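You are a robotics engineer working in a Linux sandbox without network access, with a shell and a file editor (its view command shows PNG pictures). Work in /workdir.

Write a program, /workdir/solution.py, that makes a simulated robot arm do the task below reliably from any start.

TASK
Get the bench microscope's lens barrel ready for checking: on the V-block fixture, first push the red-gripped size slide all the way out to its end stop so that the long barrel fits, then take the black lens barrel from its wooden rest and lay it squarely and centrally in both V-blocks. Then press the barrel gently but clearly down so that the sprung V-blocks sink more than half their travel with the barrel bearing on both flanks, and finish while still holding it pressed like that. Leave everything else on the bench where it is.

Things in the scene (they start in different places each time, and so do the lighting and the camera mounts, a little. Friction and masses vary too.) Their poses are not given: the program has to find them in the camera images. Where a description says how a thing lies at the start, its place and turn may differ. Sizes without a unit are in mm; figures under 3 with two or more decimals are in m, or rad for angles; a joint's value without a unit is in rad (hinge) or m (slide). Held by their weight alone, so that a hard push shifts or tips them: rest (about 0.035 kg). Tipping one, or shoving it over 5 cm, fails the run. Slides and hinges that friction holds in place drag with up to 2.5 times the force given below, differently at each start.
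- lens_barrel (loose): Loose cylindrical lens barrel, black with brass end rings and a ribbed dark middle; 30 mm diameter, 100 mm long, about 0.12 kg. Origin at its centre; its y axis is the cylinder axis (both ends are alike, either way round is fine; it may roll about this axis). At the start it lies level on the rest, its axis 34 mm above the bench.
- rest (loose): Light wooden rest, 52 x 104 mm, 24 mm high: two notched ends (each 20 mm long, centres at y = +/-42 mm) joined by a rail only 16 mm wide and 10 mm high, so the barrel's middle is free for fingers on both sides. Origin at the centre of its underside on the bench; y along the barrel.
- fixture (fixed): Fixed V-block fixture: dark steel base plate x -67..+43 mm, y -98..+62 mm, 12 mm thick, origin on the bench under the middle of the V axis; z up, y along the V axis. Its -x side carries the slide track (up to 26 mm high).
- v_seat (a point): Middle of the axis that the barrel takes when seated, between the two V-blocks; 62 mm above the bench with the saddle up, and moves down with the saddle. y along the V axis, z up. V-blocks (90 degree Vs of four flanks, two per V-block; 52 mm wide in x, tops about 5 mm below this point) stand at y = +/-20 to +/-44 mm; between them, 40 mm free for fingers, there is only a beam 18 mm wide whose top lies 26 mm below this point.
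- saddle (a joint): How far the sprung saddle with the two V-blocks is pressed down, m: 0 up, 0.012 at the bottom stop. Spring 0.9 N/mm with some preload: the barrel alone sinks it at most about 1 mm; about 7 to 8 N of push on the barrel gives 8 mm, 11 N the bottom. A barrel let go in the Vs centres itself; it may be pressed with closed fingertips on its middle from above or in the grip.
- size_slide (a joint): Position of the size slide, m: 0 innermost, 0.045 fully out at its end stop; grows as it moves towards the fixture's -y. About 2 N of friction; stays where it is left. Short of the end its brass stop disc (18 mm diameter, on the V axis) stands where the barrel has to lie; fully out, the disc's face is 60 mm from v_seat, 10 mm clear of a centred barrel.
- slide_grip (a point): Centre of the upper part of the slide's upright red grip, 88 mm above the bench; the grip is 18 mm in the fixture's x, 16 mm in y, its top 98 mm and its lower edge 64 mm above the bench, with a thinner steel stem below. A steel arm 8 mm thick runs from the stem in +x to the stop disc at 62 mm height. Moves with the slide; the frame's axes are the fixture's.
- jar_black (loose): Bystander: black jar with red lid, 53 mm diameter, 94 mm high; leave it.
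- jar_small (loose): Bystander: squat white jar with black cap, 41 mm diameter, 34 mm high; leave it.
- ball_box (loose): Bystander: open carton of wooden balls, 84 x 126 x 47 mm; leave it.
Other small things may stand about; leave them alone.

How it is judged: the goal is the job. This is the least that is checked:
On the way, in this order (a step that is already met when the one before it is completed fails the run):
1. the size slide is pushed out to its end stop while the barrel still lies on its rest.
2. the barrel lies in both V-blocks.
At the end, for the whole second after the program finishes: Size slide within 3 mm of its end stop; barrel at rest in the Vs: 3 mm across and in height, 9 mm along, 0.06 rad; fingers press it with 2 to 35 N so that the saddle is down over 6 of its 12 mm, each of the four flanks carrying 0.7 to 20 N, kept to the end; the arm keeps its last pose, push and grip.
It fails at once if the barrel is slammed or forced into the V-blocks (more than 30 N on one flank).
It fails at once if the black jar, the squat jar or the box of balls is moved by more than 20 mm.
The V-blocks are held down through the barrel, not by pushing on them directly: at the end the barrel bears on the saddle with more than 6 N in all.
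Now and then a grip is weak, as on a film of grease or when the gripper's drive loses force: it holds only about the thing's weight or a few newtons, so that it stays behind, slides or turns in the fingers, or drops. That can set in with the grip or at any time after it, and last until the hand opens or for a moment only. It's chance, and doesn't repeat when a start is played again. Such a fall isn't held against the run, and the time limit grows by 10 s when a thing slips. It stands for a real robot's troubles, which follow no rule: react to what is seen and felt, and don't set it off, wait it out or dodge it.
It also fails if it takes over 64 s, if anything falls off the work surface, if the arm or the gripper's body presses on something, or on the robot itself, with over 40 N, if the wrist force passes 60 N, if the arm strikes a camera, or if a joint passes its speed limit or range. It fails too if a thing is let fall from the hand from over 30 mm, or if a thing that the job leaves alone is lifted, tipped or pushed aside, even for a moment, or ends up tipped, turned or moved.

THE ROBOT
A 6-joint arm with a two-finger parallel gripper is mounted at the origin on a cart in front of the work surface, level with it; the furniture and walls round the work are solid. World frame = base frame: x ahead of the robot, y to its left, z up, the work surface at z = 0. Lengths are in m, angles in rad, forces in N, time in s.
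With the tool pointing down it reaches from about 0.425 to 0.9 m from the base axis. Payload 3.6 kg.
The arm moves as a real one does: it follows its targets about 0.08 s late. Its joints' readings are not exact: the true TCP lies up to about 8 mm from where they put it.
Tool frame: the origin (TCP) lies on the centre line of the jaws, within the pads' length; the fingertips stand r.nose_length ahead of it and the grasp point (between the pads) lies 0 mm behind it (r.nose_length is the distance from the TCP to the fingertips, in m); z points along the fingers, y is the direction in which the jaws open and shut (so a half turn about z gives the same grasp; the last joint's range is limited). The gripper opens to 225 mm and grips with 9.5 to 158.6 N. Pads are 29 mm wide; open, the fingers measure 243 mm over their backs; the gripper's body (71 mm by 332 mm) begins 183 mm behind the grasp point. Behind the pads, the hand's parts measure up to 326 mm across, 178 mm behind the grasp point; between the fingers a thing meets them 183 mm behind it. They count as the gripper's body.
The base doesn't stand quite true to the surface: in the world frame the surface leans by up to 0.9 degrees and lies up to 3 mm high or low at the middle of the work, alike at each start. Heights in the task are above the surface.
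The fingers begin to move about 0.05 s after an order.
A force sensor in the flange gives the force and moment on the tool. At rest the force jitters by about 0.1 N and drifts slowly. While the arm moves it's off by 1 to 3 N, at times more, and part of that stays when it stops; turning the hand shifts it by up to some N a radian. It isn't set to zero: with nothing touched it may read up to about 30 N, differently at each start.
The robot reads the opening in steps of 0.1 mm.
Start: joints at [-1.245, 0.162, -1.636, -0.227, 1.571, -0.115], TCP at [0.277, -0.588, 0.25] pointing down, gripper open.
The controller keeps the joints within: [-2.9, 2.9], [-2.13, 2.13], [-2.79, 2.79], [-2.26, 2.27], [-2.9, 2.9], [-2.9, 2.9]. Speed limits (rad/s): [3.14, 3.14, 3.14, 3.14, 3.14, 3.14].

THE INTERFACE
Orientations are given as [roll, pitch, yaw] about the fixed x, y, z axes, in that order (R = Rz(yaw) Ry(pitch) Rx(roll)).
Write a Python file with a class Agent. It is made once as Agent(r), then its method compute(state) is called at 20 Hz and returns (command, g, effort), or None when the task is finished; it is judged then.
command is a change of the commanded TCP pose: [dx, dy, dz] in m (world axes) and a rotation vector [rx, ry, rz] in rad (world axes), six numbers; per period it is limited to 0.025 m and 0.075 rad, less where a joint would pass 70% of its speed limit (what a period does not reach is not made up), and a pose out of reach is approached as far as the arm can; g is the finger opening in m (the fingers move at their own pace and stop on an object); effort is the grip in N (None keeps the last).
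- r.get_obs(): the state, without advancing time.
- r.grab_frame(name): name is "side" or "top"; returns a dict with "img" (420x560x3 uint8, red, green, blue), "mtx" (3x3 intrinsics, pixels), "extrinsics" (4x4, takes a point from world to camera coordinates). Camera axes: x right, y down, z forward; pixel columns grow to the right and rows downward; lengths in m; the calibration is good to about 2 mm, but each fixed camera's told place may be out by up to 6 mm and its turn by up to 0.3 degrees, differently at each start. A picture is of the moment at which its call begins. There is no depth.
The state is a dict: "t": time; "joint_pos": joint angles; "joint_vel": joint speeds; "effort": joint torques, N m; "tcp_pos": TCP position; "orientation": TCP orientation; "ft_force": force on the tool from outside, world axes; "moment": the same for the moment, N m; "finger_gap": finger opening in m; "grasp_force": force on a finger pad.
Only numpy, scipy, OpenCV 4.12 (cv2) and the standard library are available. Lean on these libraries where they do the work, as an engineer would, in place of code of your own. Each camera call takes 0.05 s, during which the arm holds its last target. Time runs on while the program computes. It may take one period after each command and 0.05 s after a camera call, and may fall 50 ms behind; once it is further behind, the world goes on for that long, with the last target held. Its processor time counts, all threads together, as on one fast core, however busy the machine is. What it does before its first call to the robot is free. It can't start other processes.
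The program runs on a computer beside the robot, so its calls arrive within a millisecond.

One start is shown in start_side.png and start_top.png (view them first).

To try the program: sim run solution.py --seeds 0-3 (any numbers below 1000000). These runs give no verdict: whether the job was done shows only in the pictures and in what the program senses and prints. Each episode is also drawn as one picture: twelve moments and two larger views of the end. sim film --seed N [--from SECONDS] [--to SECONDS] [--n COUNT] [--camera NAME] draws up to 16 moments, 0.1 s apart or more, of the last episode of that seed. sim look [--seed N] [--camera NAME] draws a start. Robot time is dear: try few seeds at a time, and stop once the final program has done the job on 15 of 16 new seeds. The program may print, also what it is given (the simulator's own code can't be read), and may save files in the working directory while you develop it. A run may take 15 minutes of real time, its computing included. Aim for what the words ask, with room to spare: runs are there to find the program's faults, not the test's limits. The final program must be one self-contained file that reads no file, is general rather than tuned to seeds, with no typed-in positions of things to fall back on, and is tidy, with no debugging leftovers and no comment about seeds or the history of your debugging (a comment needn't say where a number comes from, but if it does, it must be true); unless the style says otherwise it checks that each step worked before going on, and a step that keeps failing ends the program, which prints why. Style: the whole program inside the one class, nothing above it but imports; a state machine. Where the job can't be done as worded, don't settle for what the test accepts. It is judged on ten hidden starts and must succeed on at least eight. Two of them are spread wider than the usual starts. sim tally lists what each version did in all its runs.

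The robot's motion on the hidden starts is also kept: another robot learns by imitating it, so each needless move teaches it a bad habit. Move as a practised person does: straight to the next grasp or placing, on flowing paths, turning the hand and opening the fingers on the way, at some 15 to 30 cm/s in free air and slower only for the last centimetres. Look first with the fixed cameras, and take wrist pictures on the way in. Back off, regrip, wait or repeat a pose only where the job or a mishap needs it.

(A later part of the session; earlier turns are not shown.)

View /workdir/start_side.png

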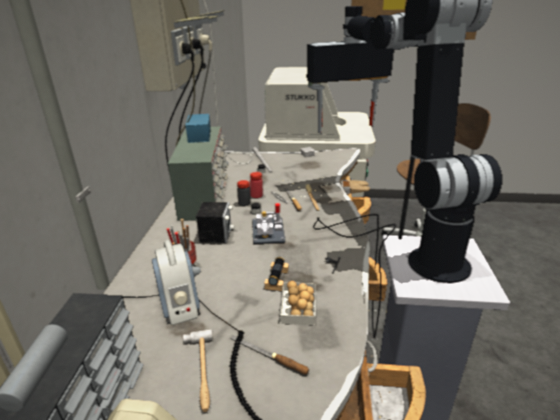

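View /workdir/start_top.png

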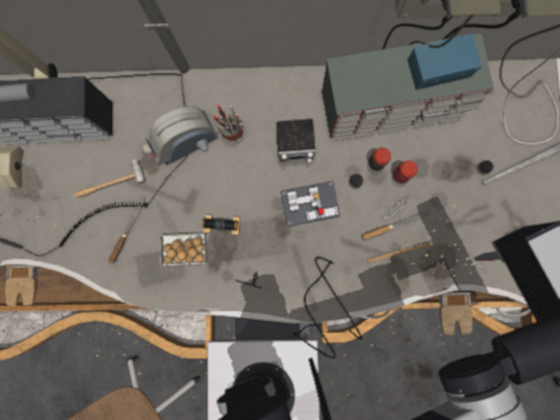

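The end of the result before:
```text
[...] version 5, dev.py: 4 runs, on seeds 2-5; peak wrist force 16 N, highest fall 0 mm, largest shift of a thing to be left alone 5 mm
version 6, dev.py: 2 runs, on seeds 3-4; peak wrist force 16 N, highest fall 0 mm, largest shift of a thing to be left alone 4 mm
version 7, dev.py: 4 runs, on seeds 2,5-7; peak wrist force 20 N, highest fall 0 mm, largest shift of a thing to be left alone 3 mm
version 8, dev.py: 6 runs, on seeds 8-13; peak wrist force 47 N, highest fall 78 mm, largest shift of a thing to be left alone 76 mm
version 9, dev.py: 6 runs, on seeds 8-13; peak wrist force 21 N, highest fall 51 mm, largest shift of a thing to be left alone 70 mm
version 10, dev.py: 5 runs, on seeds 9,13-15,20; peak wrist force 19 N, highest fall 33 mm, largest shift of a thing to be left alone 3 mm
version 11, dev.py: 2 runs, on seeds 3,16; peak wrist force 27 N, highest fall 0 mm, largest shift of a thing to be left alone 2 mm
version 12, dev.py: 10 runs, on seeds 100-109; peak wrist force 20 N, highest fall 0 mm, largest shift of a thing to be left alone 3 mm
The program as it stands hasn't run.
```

```bash
cd /workdir && sed -n 314,516p solution.py
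```

```bash
cd /workdir && sim run solution.py --seeds 200-203
```

```text
    def regrip(self):
        """Let go of a weak grip where the barrel lies, to take it afresh."""
        return "grasp" if (yield from self.open_fingers()) else self.give_up("the fingers do not open")

    def slipped(self):
        """Stop; carry on from here if the barrel has stayed behind or has dropped into the Vs."""
        yield from self.brake()
        if np.linalg.norm((self.fixture - self.goal)[:2]) < 0.006:
            return "let_go"
        if np.linalg.norm((self.barrel - self.goal)[:2]) < 0.07:
            yield from self.open_fingers()
            if self.barrel_unmoved(self.robot.grab_frame("side")):
                return "reach_barrel"
        return "look_again"

    def look_again(self):
        """Clear the top camera's view and find the barrel once it lies still."""
        self.gap, self.effort = max(self.gap, self.NARROW_OPENING), self.LIGHT_GRIP
        self.tilt, self.on_rest = 0.0, False
        for swing in (-0.45, -0.35):
            raised = np.r_[self.goal[:2], 0.17]
            aside = Rotation.from_euler("z", swing).apply(raised)
            for _ in self.follow([self.goal[:3] + 0.04 * self.UP, raised, aside], self.goal[3], slow_start=0.01):
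                yield self.command()
            last = None
            for _ in range(12):
                top = self.robot.grab_frame("top")
                if not self.find_loose_barrel(top, self.robot.grab_frame("side")):
                    break
                if last is not None and np.linalg.norm((self.barrel - last)[:2]) < 0.0015:
                    error = (self.barrel[:3] - self.at_fixture(0, 0, self.SEAT_HEIGHT)) @ self.fixture_axes
                    self.seen_seated = (abs(error) < [0.003, 0.005, 0.006]).all()
                    if self.seen_seated:
                        self.departure = [self.at_fixture(self.PRESS_X, self.PRESS_Y, z) for z in (0.17, 0.13)]
                        return "hover"
                    self.hold_along = self.freest_hold(top)
                    return "reach_barrel"
                last = self.barrel
                yield self.command()
        return self.give_up("the barrel is not to be found")

    # ------------------------------------------------------------------ motion and touch

    def command(self):
        """The order that takes the hand to `goal`, with changes of offset and tilt blended in."""
        climb, self.last_height = self.goal[2] - self.last_height, self.goal[2]
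        if abs(climb) > 0.0006 and np.sign(climb) != self.climbing:
            self.sway = self.SWAY * abs(self.climbing) * np.sign(climb)
            self.climbing = np.sign(climb)
        elif abs(climb) > 0.0003:
            self.sway *= 0.93
        wanted = self.offset + self.sway * np.r_[self.goal[:2], 0.0] / np.hypot(*self.goal[:2])
        self.applied_offset = self.applied_offset + np.clip(wanted - self.applied_offset, -0.0018, 0.0018)
        self.applied_tilt += np.clip(self.tilt - self.applied_tilt, -0.006, 0.006)
        step = self.goal[:3] + self.applied_offset - self.sent_position
        step /= max(1.0, np.linalg.norm(step) / self.MAX_STEP)
        attitude = Rotation.from_euler("xz", [self.applied_tilt, self.goal[3]])
        turn = (attitude * self.sent_attitude.inv()).as_rotvec()
        self.sent_position, self.sent_attitude = self.sent_position + step, attitude
        return [*step, *turn], self.gap, self.effort

    def follow(self, points, yaw, end_speed=0.0, slow_start=0.0, slow_end=0.0, slow=CAREFUL):
        """Move `goal` along a spline guided by `departure` and the points; yields the distance left."""
        guide, self.departure = np.array([self.goal[:3], *self.departure, *points]), []
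        degree = min(2, len(guide) - 1)
        knots = np.r_[[0] * degree, np.linspace(0, 1, len(guide) - degree + 1), [1] * degree]
        curve = BSpline(knots, guide, degree)(np.linspace(0, 1, 400))
        travel = np.r_[0, np.cumsum(np.linalg.norm(np.diff(curve, axis=0), axis=1))]
        share = np.interp(travel / max(travel[-1], 1e-6), [0.1, 0.85], [0, 1])
        turn = self.turn_towards(yaw, guide[-1]) * share ** 2 * (3 - 2 * share)
        poses = np.c_[curve, self.goal[3] + turn]
        steps = np.diff(poses, axis=0) * [1, 1, 1, self.TURN_RADIUS]
        lengths = np.linalg.norm(steps, axis=1) + 1e-9
        arc = np.r_[0, np.cumsum(lengths)]
        bend = np.linalg.norm(np.gradient(steps / lengths[:, None], arc[1:], axis=0), axis=1)
        limit = np.minimum(self.FAST, np.sqrt(1.5 * self.ACCELERATION / (bend + 1e-6)))
        limit[(arc[1:] < slow_start) | (arc[1:] > arc[-1] - slow_end)] = slow
        limit[-1] = end_speed
        reserve = limit ** 2 + 2 * self.ACCELERATION * arc[1:]
        limit = np.sqrt(np.minimum.accumulate(reserve[::-1])[::-1] - 2 * self.ACCELERATION * arc[1:] + 1e-9)
        done = 0.0
        while done < arc[-1]:
            allowed = np.interp(done + 0.5 * self.speed * self.PERIOD, arc[1:], limit)
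            self.speed = min(self.speed + self.ACCELERATION * self.PERIOD, max(allowed, self.CREEP))
            done += self.speed * self.PERIOD
            previous = self.goal
            self.goal = np.array([np.interp(done, arc, column) for column in poses.T])
            self.heading = (self.goal - previous)[:3] / (self.speed * self.PERIOD)
            yield travel[-1] - np.interp(done, arc, travel)
        self.speed = end_speed

    def turn_towards(self, yaw, position):
        """The least turn that lines the hand up with `yaw` and that the wrist can make."""
        swing = np.arctan2(position[1], position[0]) - np.arctan2(self.goal[1], self.goal[0])
        wrist = self.obs["joint_pos"][5] + swing
        turns = (yaw - self.goal[3]) % np.pi + np.pi * np.arange(-2, 2)
        return min(turns[abs(wrist - turns) < self.WRIST_RANGE], key=abs)

    def advance(self, direction, speed):
        self.speed = min(speed, self.speed + self.ACCELERATION * self.PERIOD)
        self.heading = direction
        self.goal[:3] += direction * self.speed * self.PERIOD

    def brake(self):
        while self.speed > self.CAREFUL:
            self.advance(self.heading, self.speed - self.CAREFUL)
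            yield self.command()
        self.speed = 0.0

    def halt(self):
        """Stop where the hand is, giving up the lead that the goal has on it."""
        self.goal[:3], self.applied_offset = self.hand(), self.offset
        self.speed, self.sway, self.last_height = 0.0, 0.0, self.goal[2]

    def open_fingers(self):
        self.gap, self.effort = self.NARROW_OPENING, self.LIGHT_GRIP
        for _ in range(15):
            yield self.command()
            if self.obs["finger_gap"] > 2 * self.BARREL_RADIUS + 0.006:
                return True
        return False

    def hand(self):
        return self.obs["tcp_pos"] - self.offset

    def at_fixture(self, x, y, z):
        return self.fixture[:3] + self.fixture_axes @ [x, y, z]

    @staticmethod
    def hold_point(barrel, along):
        return barrel[:3] + along * np.array([-np.sin(barrel[3]), np.cos(barrel[3]), 0.0])

    def touch_height(self):
        """Height of the TCP when the fingertips touch the top of the seated barrel."""
        return self.SEAT_HEIGHT + self.BARREL_RADIUS + self.nose

    def holding(self):
        return abs(self.obs["finger_gap"] - 2 * self.BARREL_RADIUS) < 0.006

    def wrench(self, samples=1):
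        return np.mean(list(self.history)[-samples:], axis=0)

    def tip_force(self, wrench):
        """Sideways force at the fingertips, from the moment: it is less noisy than the force."""
        return np.cross(self.UP, wrench[3:]) / self.SENSOR_LEVER

    def use_fixture_offset(self, doubt):
        """Start from the offset found at the slide; `doubt` is how far it may differ here."""
        self.offset, cov = self.fixture_offset
        self.offset_cov = cov + np.diag(doubt) ** 2

    def update_offset(self, directions, values, sigmas):
        """Kalman update of the offset with measurements of it along some directions."""
        cov = self.offset_cov
        gain = cov @ directions.T @ np.linalg.inv(directions @ cov @ directions.T + np.diag(sigmas) ** 2)
        self.offset = self.offset + gain @ (values - directions @ self.offset)
        self.offset_cov = cov - gain @ directions @ cov

    # ------------------------------------------------------------------ finding things

    def find_fixture(self, top):
        def model(p):
            return self.place(self.fixture_model(p[3]), [p[0], p[1], 0.0, p[2]])

        for guess in self.search(top, self.fixture_views, 0.03, 3):
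            p, quality = self.fit(top, model, [*guess, 0.0], [0.0015, 0.0015, 0.02, 0.0015],
                                  sweep=[np.outer(np.arange(0, self.SLIDE_TRAVEL, 0.005), [0, 0, 0, 1])])
            if quality > 0.45:
                self.fixture, self.slide = np.array([p[0], p[1], 0.0, p[2]]), p[3]
                self.fixture_axes = Rotation.from_euler("z", p[2]).as_matrix()
                return True
        return False

    def find_barrel_on_rest(self, top):
        def model(p):
            return self.place(self.barrel_model(rest_shift=p[3]), [p[0], p[1], self.REST_HEIGHT, p[2]])

        p, quality = max((self.fit(top, model, [*guess, 0.0], [0.0015, 0.0015, 0.03, 0.0015])
                          for guess in self.search(top, self.rest_views, self.REST_HEIGHT, 2)),
                         key=lambda result: result[1])
        self.barrel, self.barrel_parts = np.array([p[0], p[1], self.REST_HEIGHT, p[2]]), model(p)
        return quality > 0.45

    def match_side_view(self, side):
        """Measure where the side camera sees barrel and fixture; one stands in for the other if it is hidden."""
        ticks = np.arange(-0.024, 0.025, 0.004)
        grid = [np.array(list(itertools.product(ticks, ticks)))]
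        fixture = self.place(self.fixture_model(self.slide), self.fixture)
        barrel_shift, barrel_quality = self.side_shift(side, self.barrel_parts, [0, 0], sweep=grid)
        fixture_shift, fixture_quality = self.side_shift(side, fixture, barrel_shift)
        if fixture_quality < 0.35:
            fixture_shift, fixture_quality = self.side_shift(side, fixture, [0, 0], sweep=grid)
        self.fixture_shift = fixture_shift if fixture_quality > 0.3 else barrel_shift
        agree = np.linalg.norm(barrel_shift - self.fixture_shift) < 0.008
        self.barrel_shift = barrel_shift if agree and barrel_quality > 0.4 else self.fixture_shift
        return fixture_quality > 0.3 or barrel_quality > 0.5

    def find_loose_barrel(self, top, side):
        """Find the barrel wherever it lies: its place from above, its height from the side."""
        eye = np.linalg.inv(top["extrinsics"])[:3, 3]
        seen_off = np.r_[self.fixture_shift @ side["extrinsics"][:2, :3], 0.0]
        parts, fixture, level = self.barrel_model(), self.fixture_model(self.SLIDE_TRAVEL), 0.04
        best, found = 0.9, False
```

```text
seed 200: ran (15.84 s, 0.99 s of it while the program computed)
  peaks (forces smoothed over 0.04 s; joint_speed as a share of its limit): {'wrist_N': 10.08, 'joint_speed': 0.32}
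seed 201: ran (14.41 s, 0.91 s of it while the program computed)
  peaks (forces smoothed over 0.04 s; joint_speed as a share of its limit): {'wrist_N': 15.07, 'joint_speed': 0.26}
seed 202: ran (14.74 s, 0.94 s of it while the program computed)
  peaks (forces smoothed over 0.04 s; joint_speed as a share of its limit): {'wrist_N': 16.28, 'joint_speed': 0.27}
seed 203: ran (14.84 s, 0.89 s of it while the program computed)
  peaks (forces smoothed over 0.04 s; joint_speed as a share of its limit): {'wrist_N': 10.53, 'joint_speed': 0.32}
seed 200 drawn, picture: /workdir/pics/film_77_200.png
seed 201 drawn, picture: /workdir/pics/film_77_201.png
seed 202 drawn, picture: /workdir/pics/film_77_202.png
seed 203 drawn, picture: /workdir/pics/film_77_203.png
4 run
```

View /workdir/pics/film_77_200.png

View /workdir/pics/film_77_201.png

View /workdir/pics/film_77_202.png

View /workdir/pics/film_77_203.png

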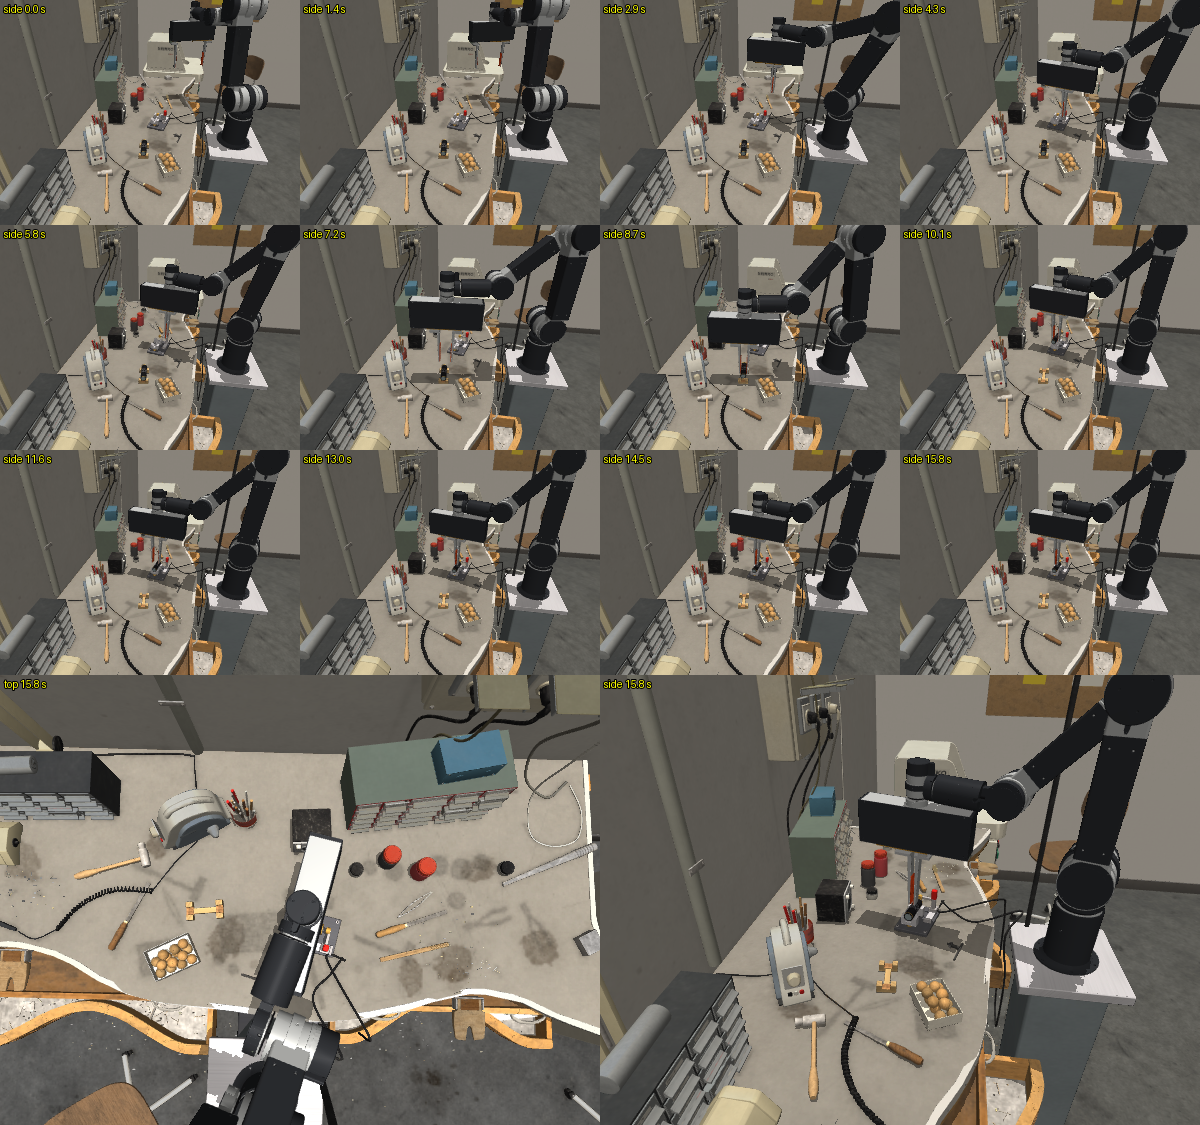

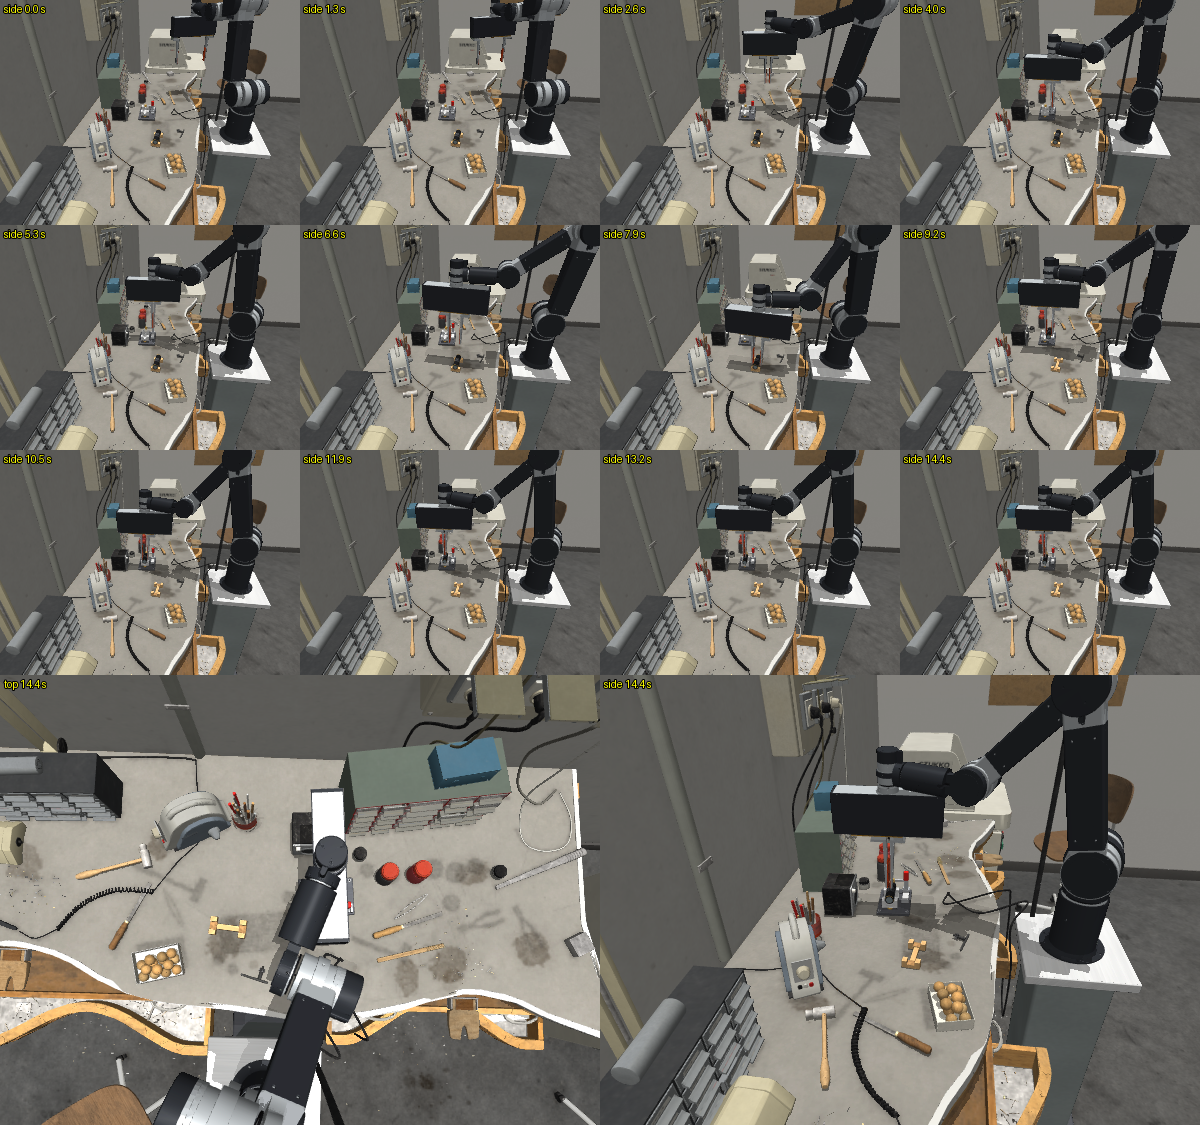

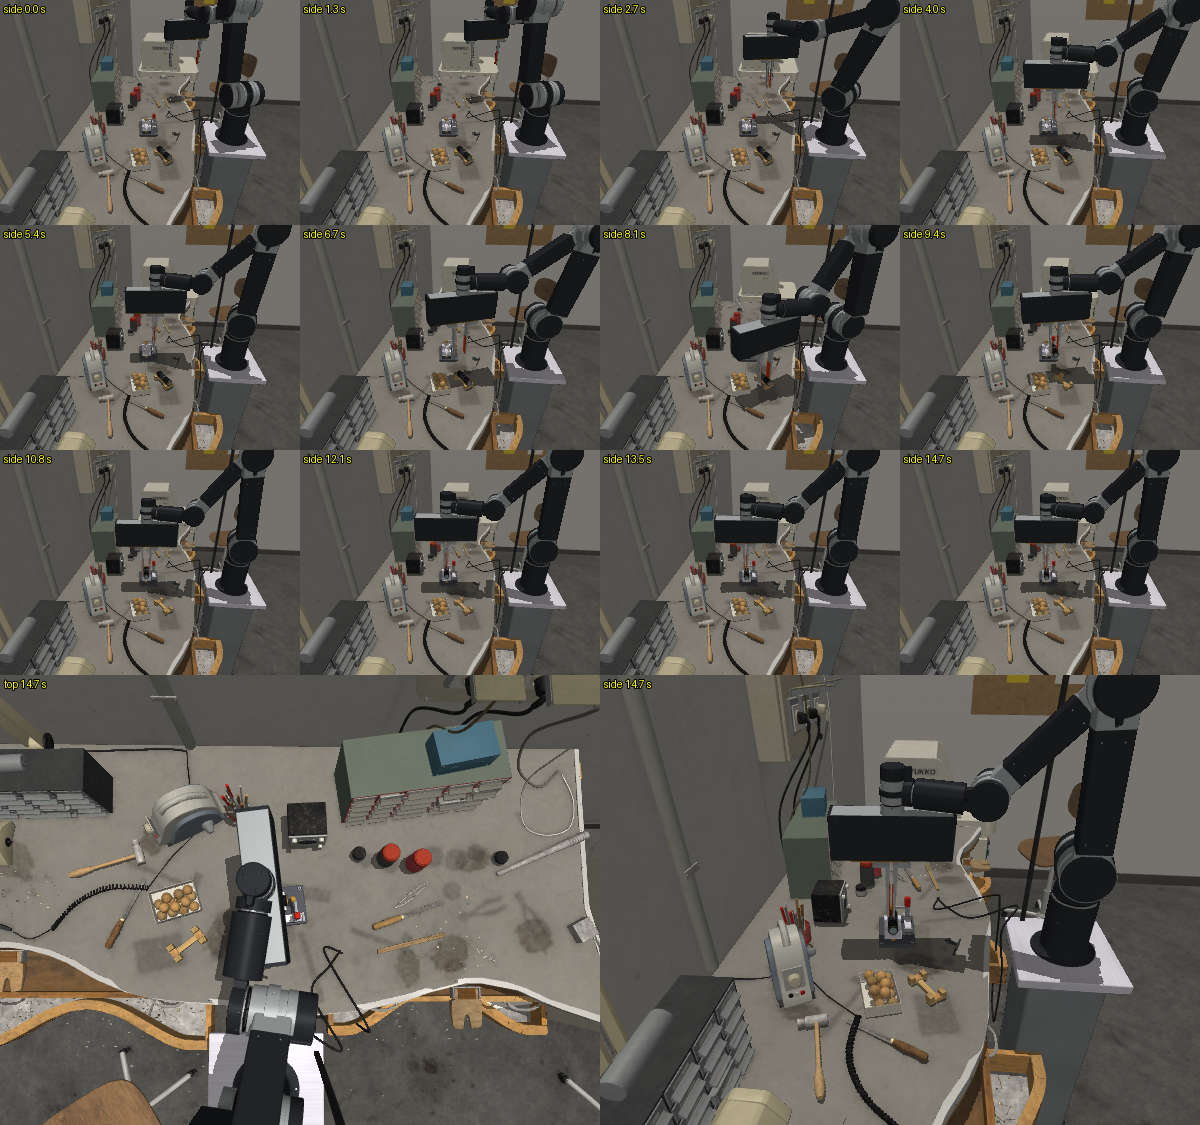

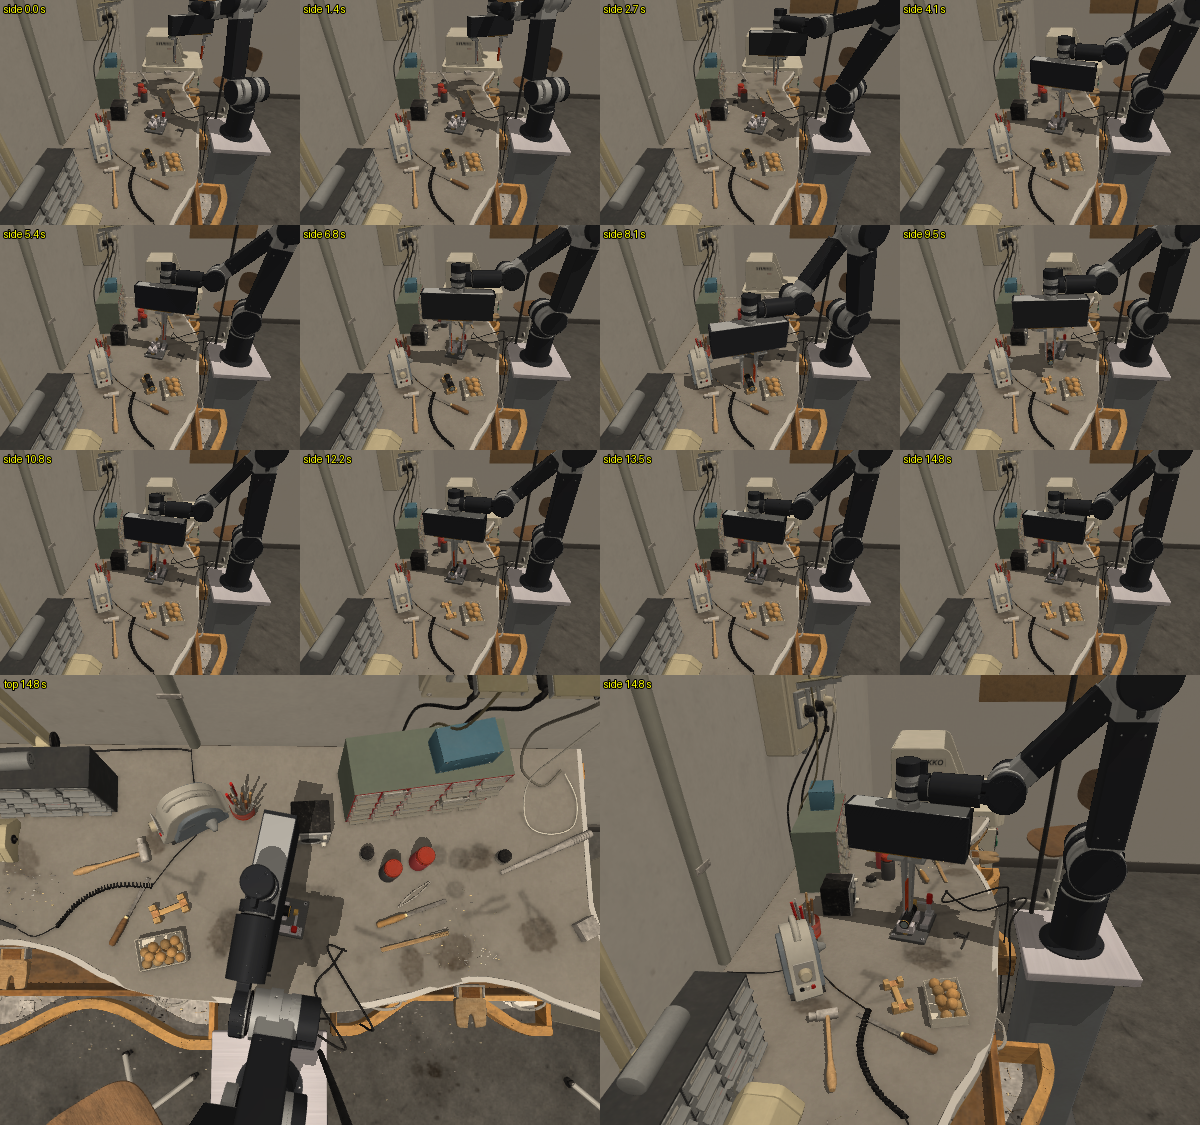

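```bash
cd /workdir && sim run solution.py --seeds 204-209; sim tally | tail -2
```

```text
seed 204: ran (14.13 s, 0.88 s of it while the program computed)
  peaks (forces smoothed over 0.04 s; joint_speed as a share of its limit): {'wrist_N': 9.06, 'joint_speed': 0.31}
seed 205: ran (14.58 s, 0.88 s of it while the program computed)
  peaks (forces smoothed over 0.04 s; joint_speed as a share of its limit): {'wrist_N': 16.04, 'joint_speed': 0.32}
seed 206: ran (21.87 s, 1.77 s of it while the program computed)
  peaks (forces smoothed over 0.04 s; joint_speed as a share of its limit): {'wrist_N': 11.31, 'joint_speed': 0.3}
  printed:
    13.8 s: the saddle did not sink evenly under the press
seed 207: ran (14.24 s, 0.89 s of it while the program computed)
  peaks (forces smoothed over 0.04 s; joint_speed as a share of its limit): {'wrist_N': 13.33, 'joint_speed': 0.41}
seed 208: ran (15.22 s, 0.88 s of it while the program computed)
  peaks (forces smoothed over 0.04 s; joint_speed as a share of its limit): {'wrist_N': 13.64, 'joint_speed': 0.28}
seed 209: ran (14.32 s, 0.97 s of it while the program computed)
  peaks (forces smoothed over 0.04 s; joint_speed as a share of its limit): {'wrist_N': 10.42, 'joint_speed': 0.34}
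seed 204 drawn, picture: /workdir/pics/film_83_204.png
seed 205 drawn, picture: /workdir/pics/film_83_205.png
seed 206 drawn, picture: /workdir/pics/film_83_206.png
seed 207 drawn, picture: /workdir/pics/film_83_207.png
seed 208 drawn, picture: /workdir/pics/film_83_208.png
seed 209 drawn, picture: /workdir/pics/film_83_209.png
6 run
version 12, dev.py: 10 runs, on seeds 100-109; peak wrist force 20 N, highest fall 0 mm, largest shift of a thing to be left alone 3 mm
version 13, solution.py as it stands: 10 runs, on seeds 200-209; peak wrist force 16 N, highest fall 0 mm, largest shift of a thing to be left alone 3 mm
```

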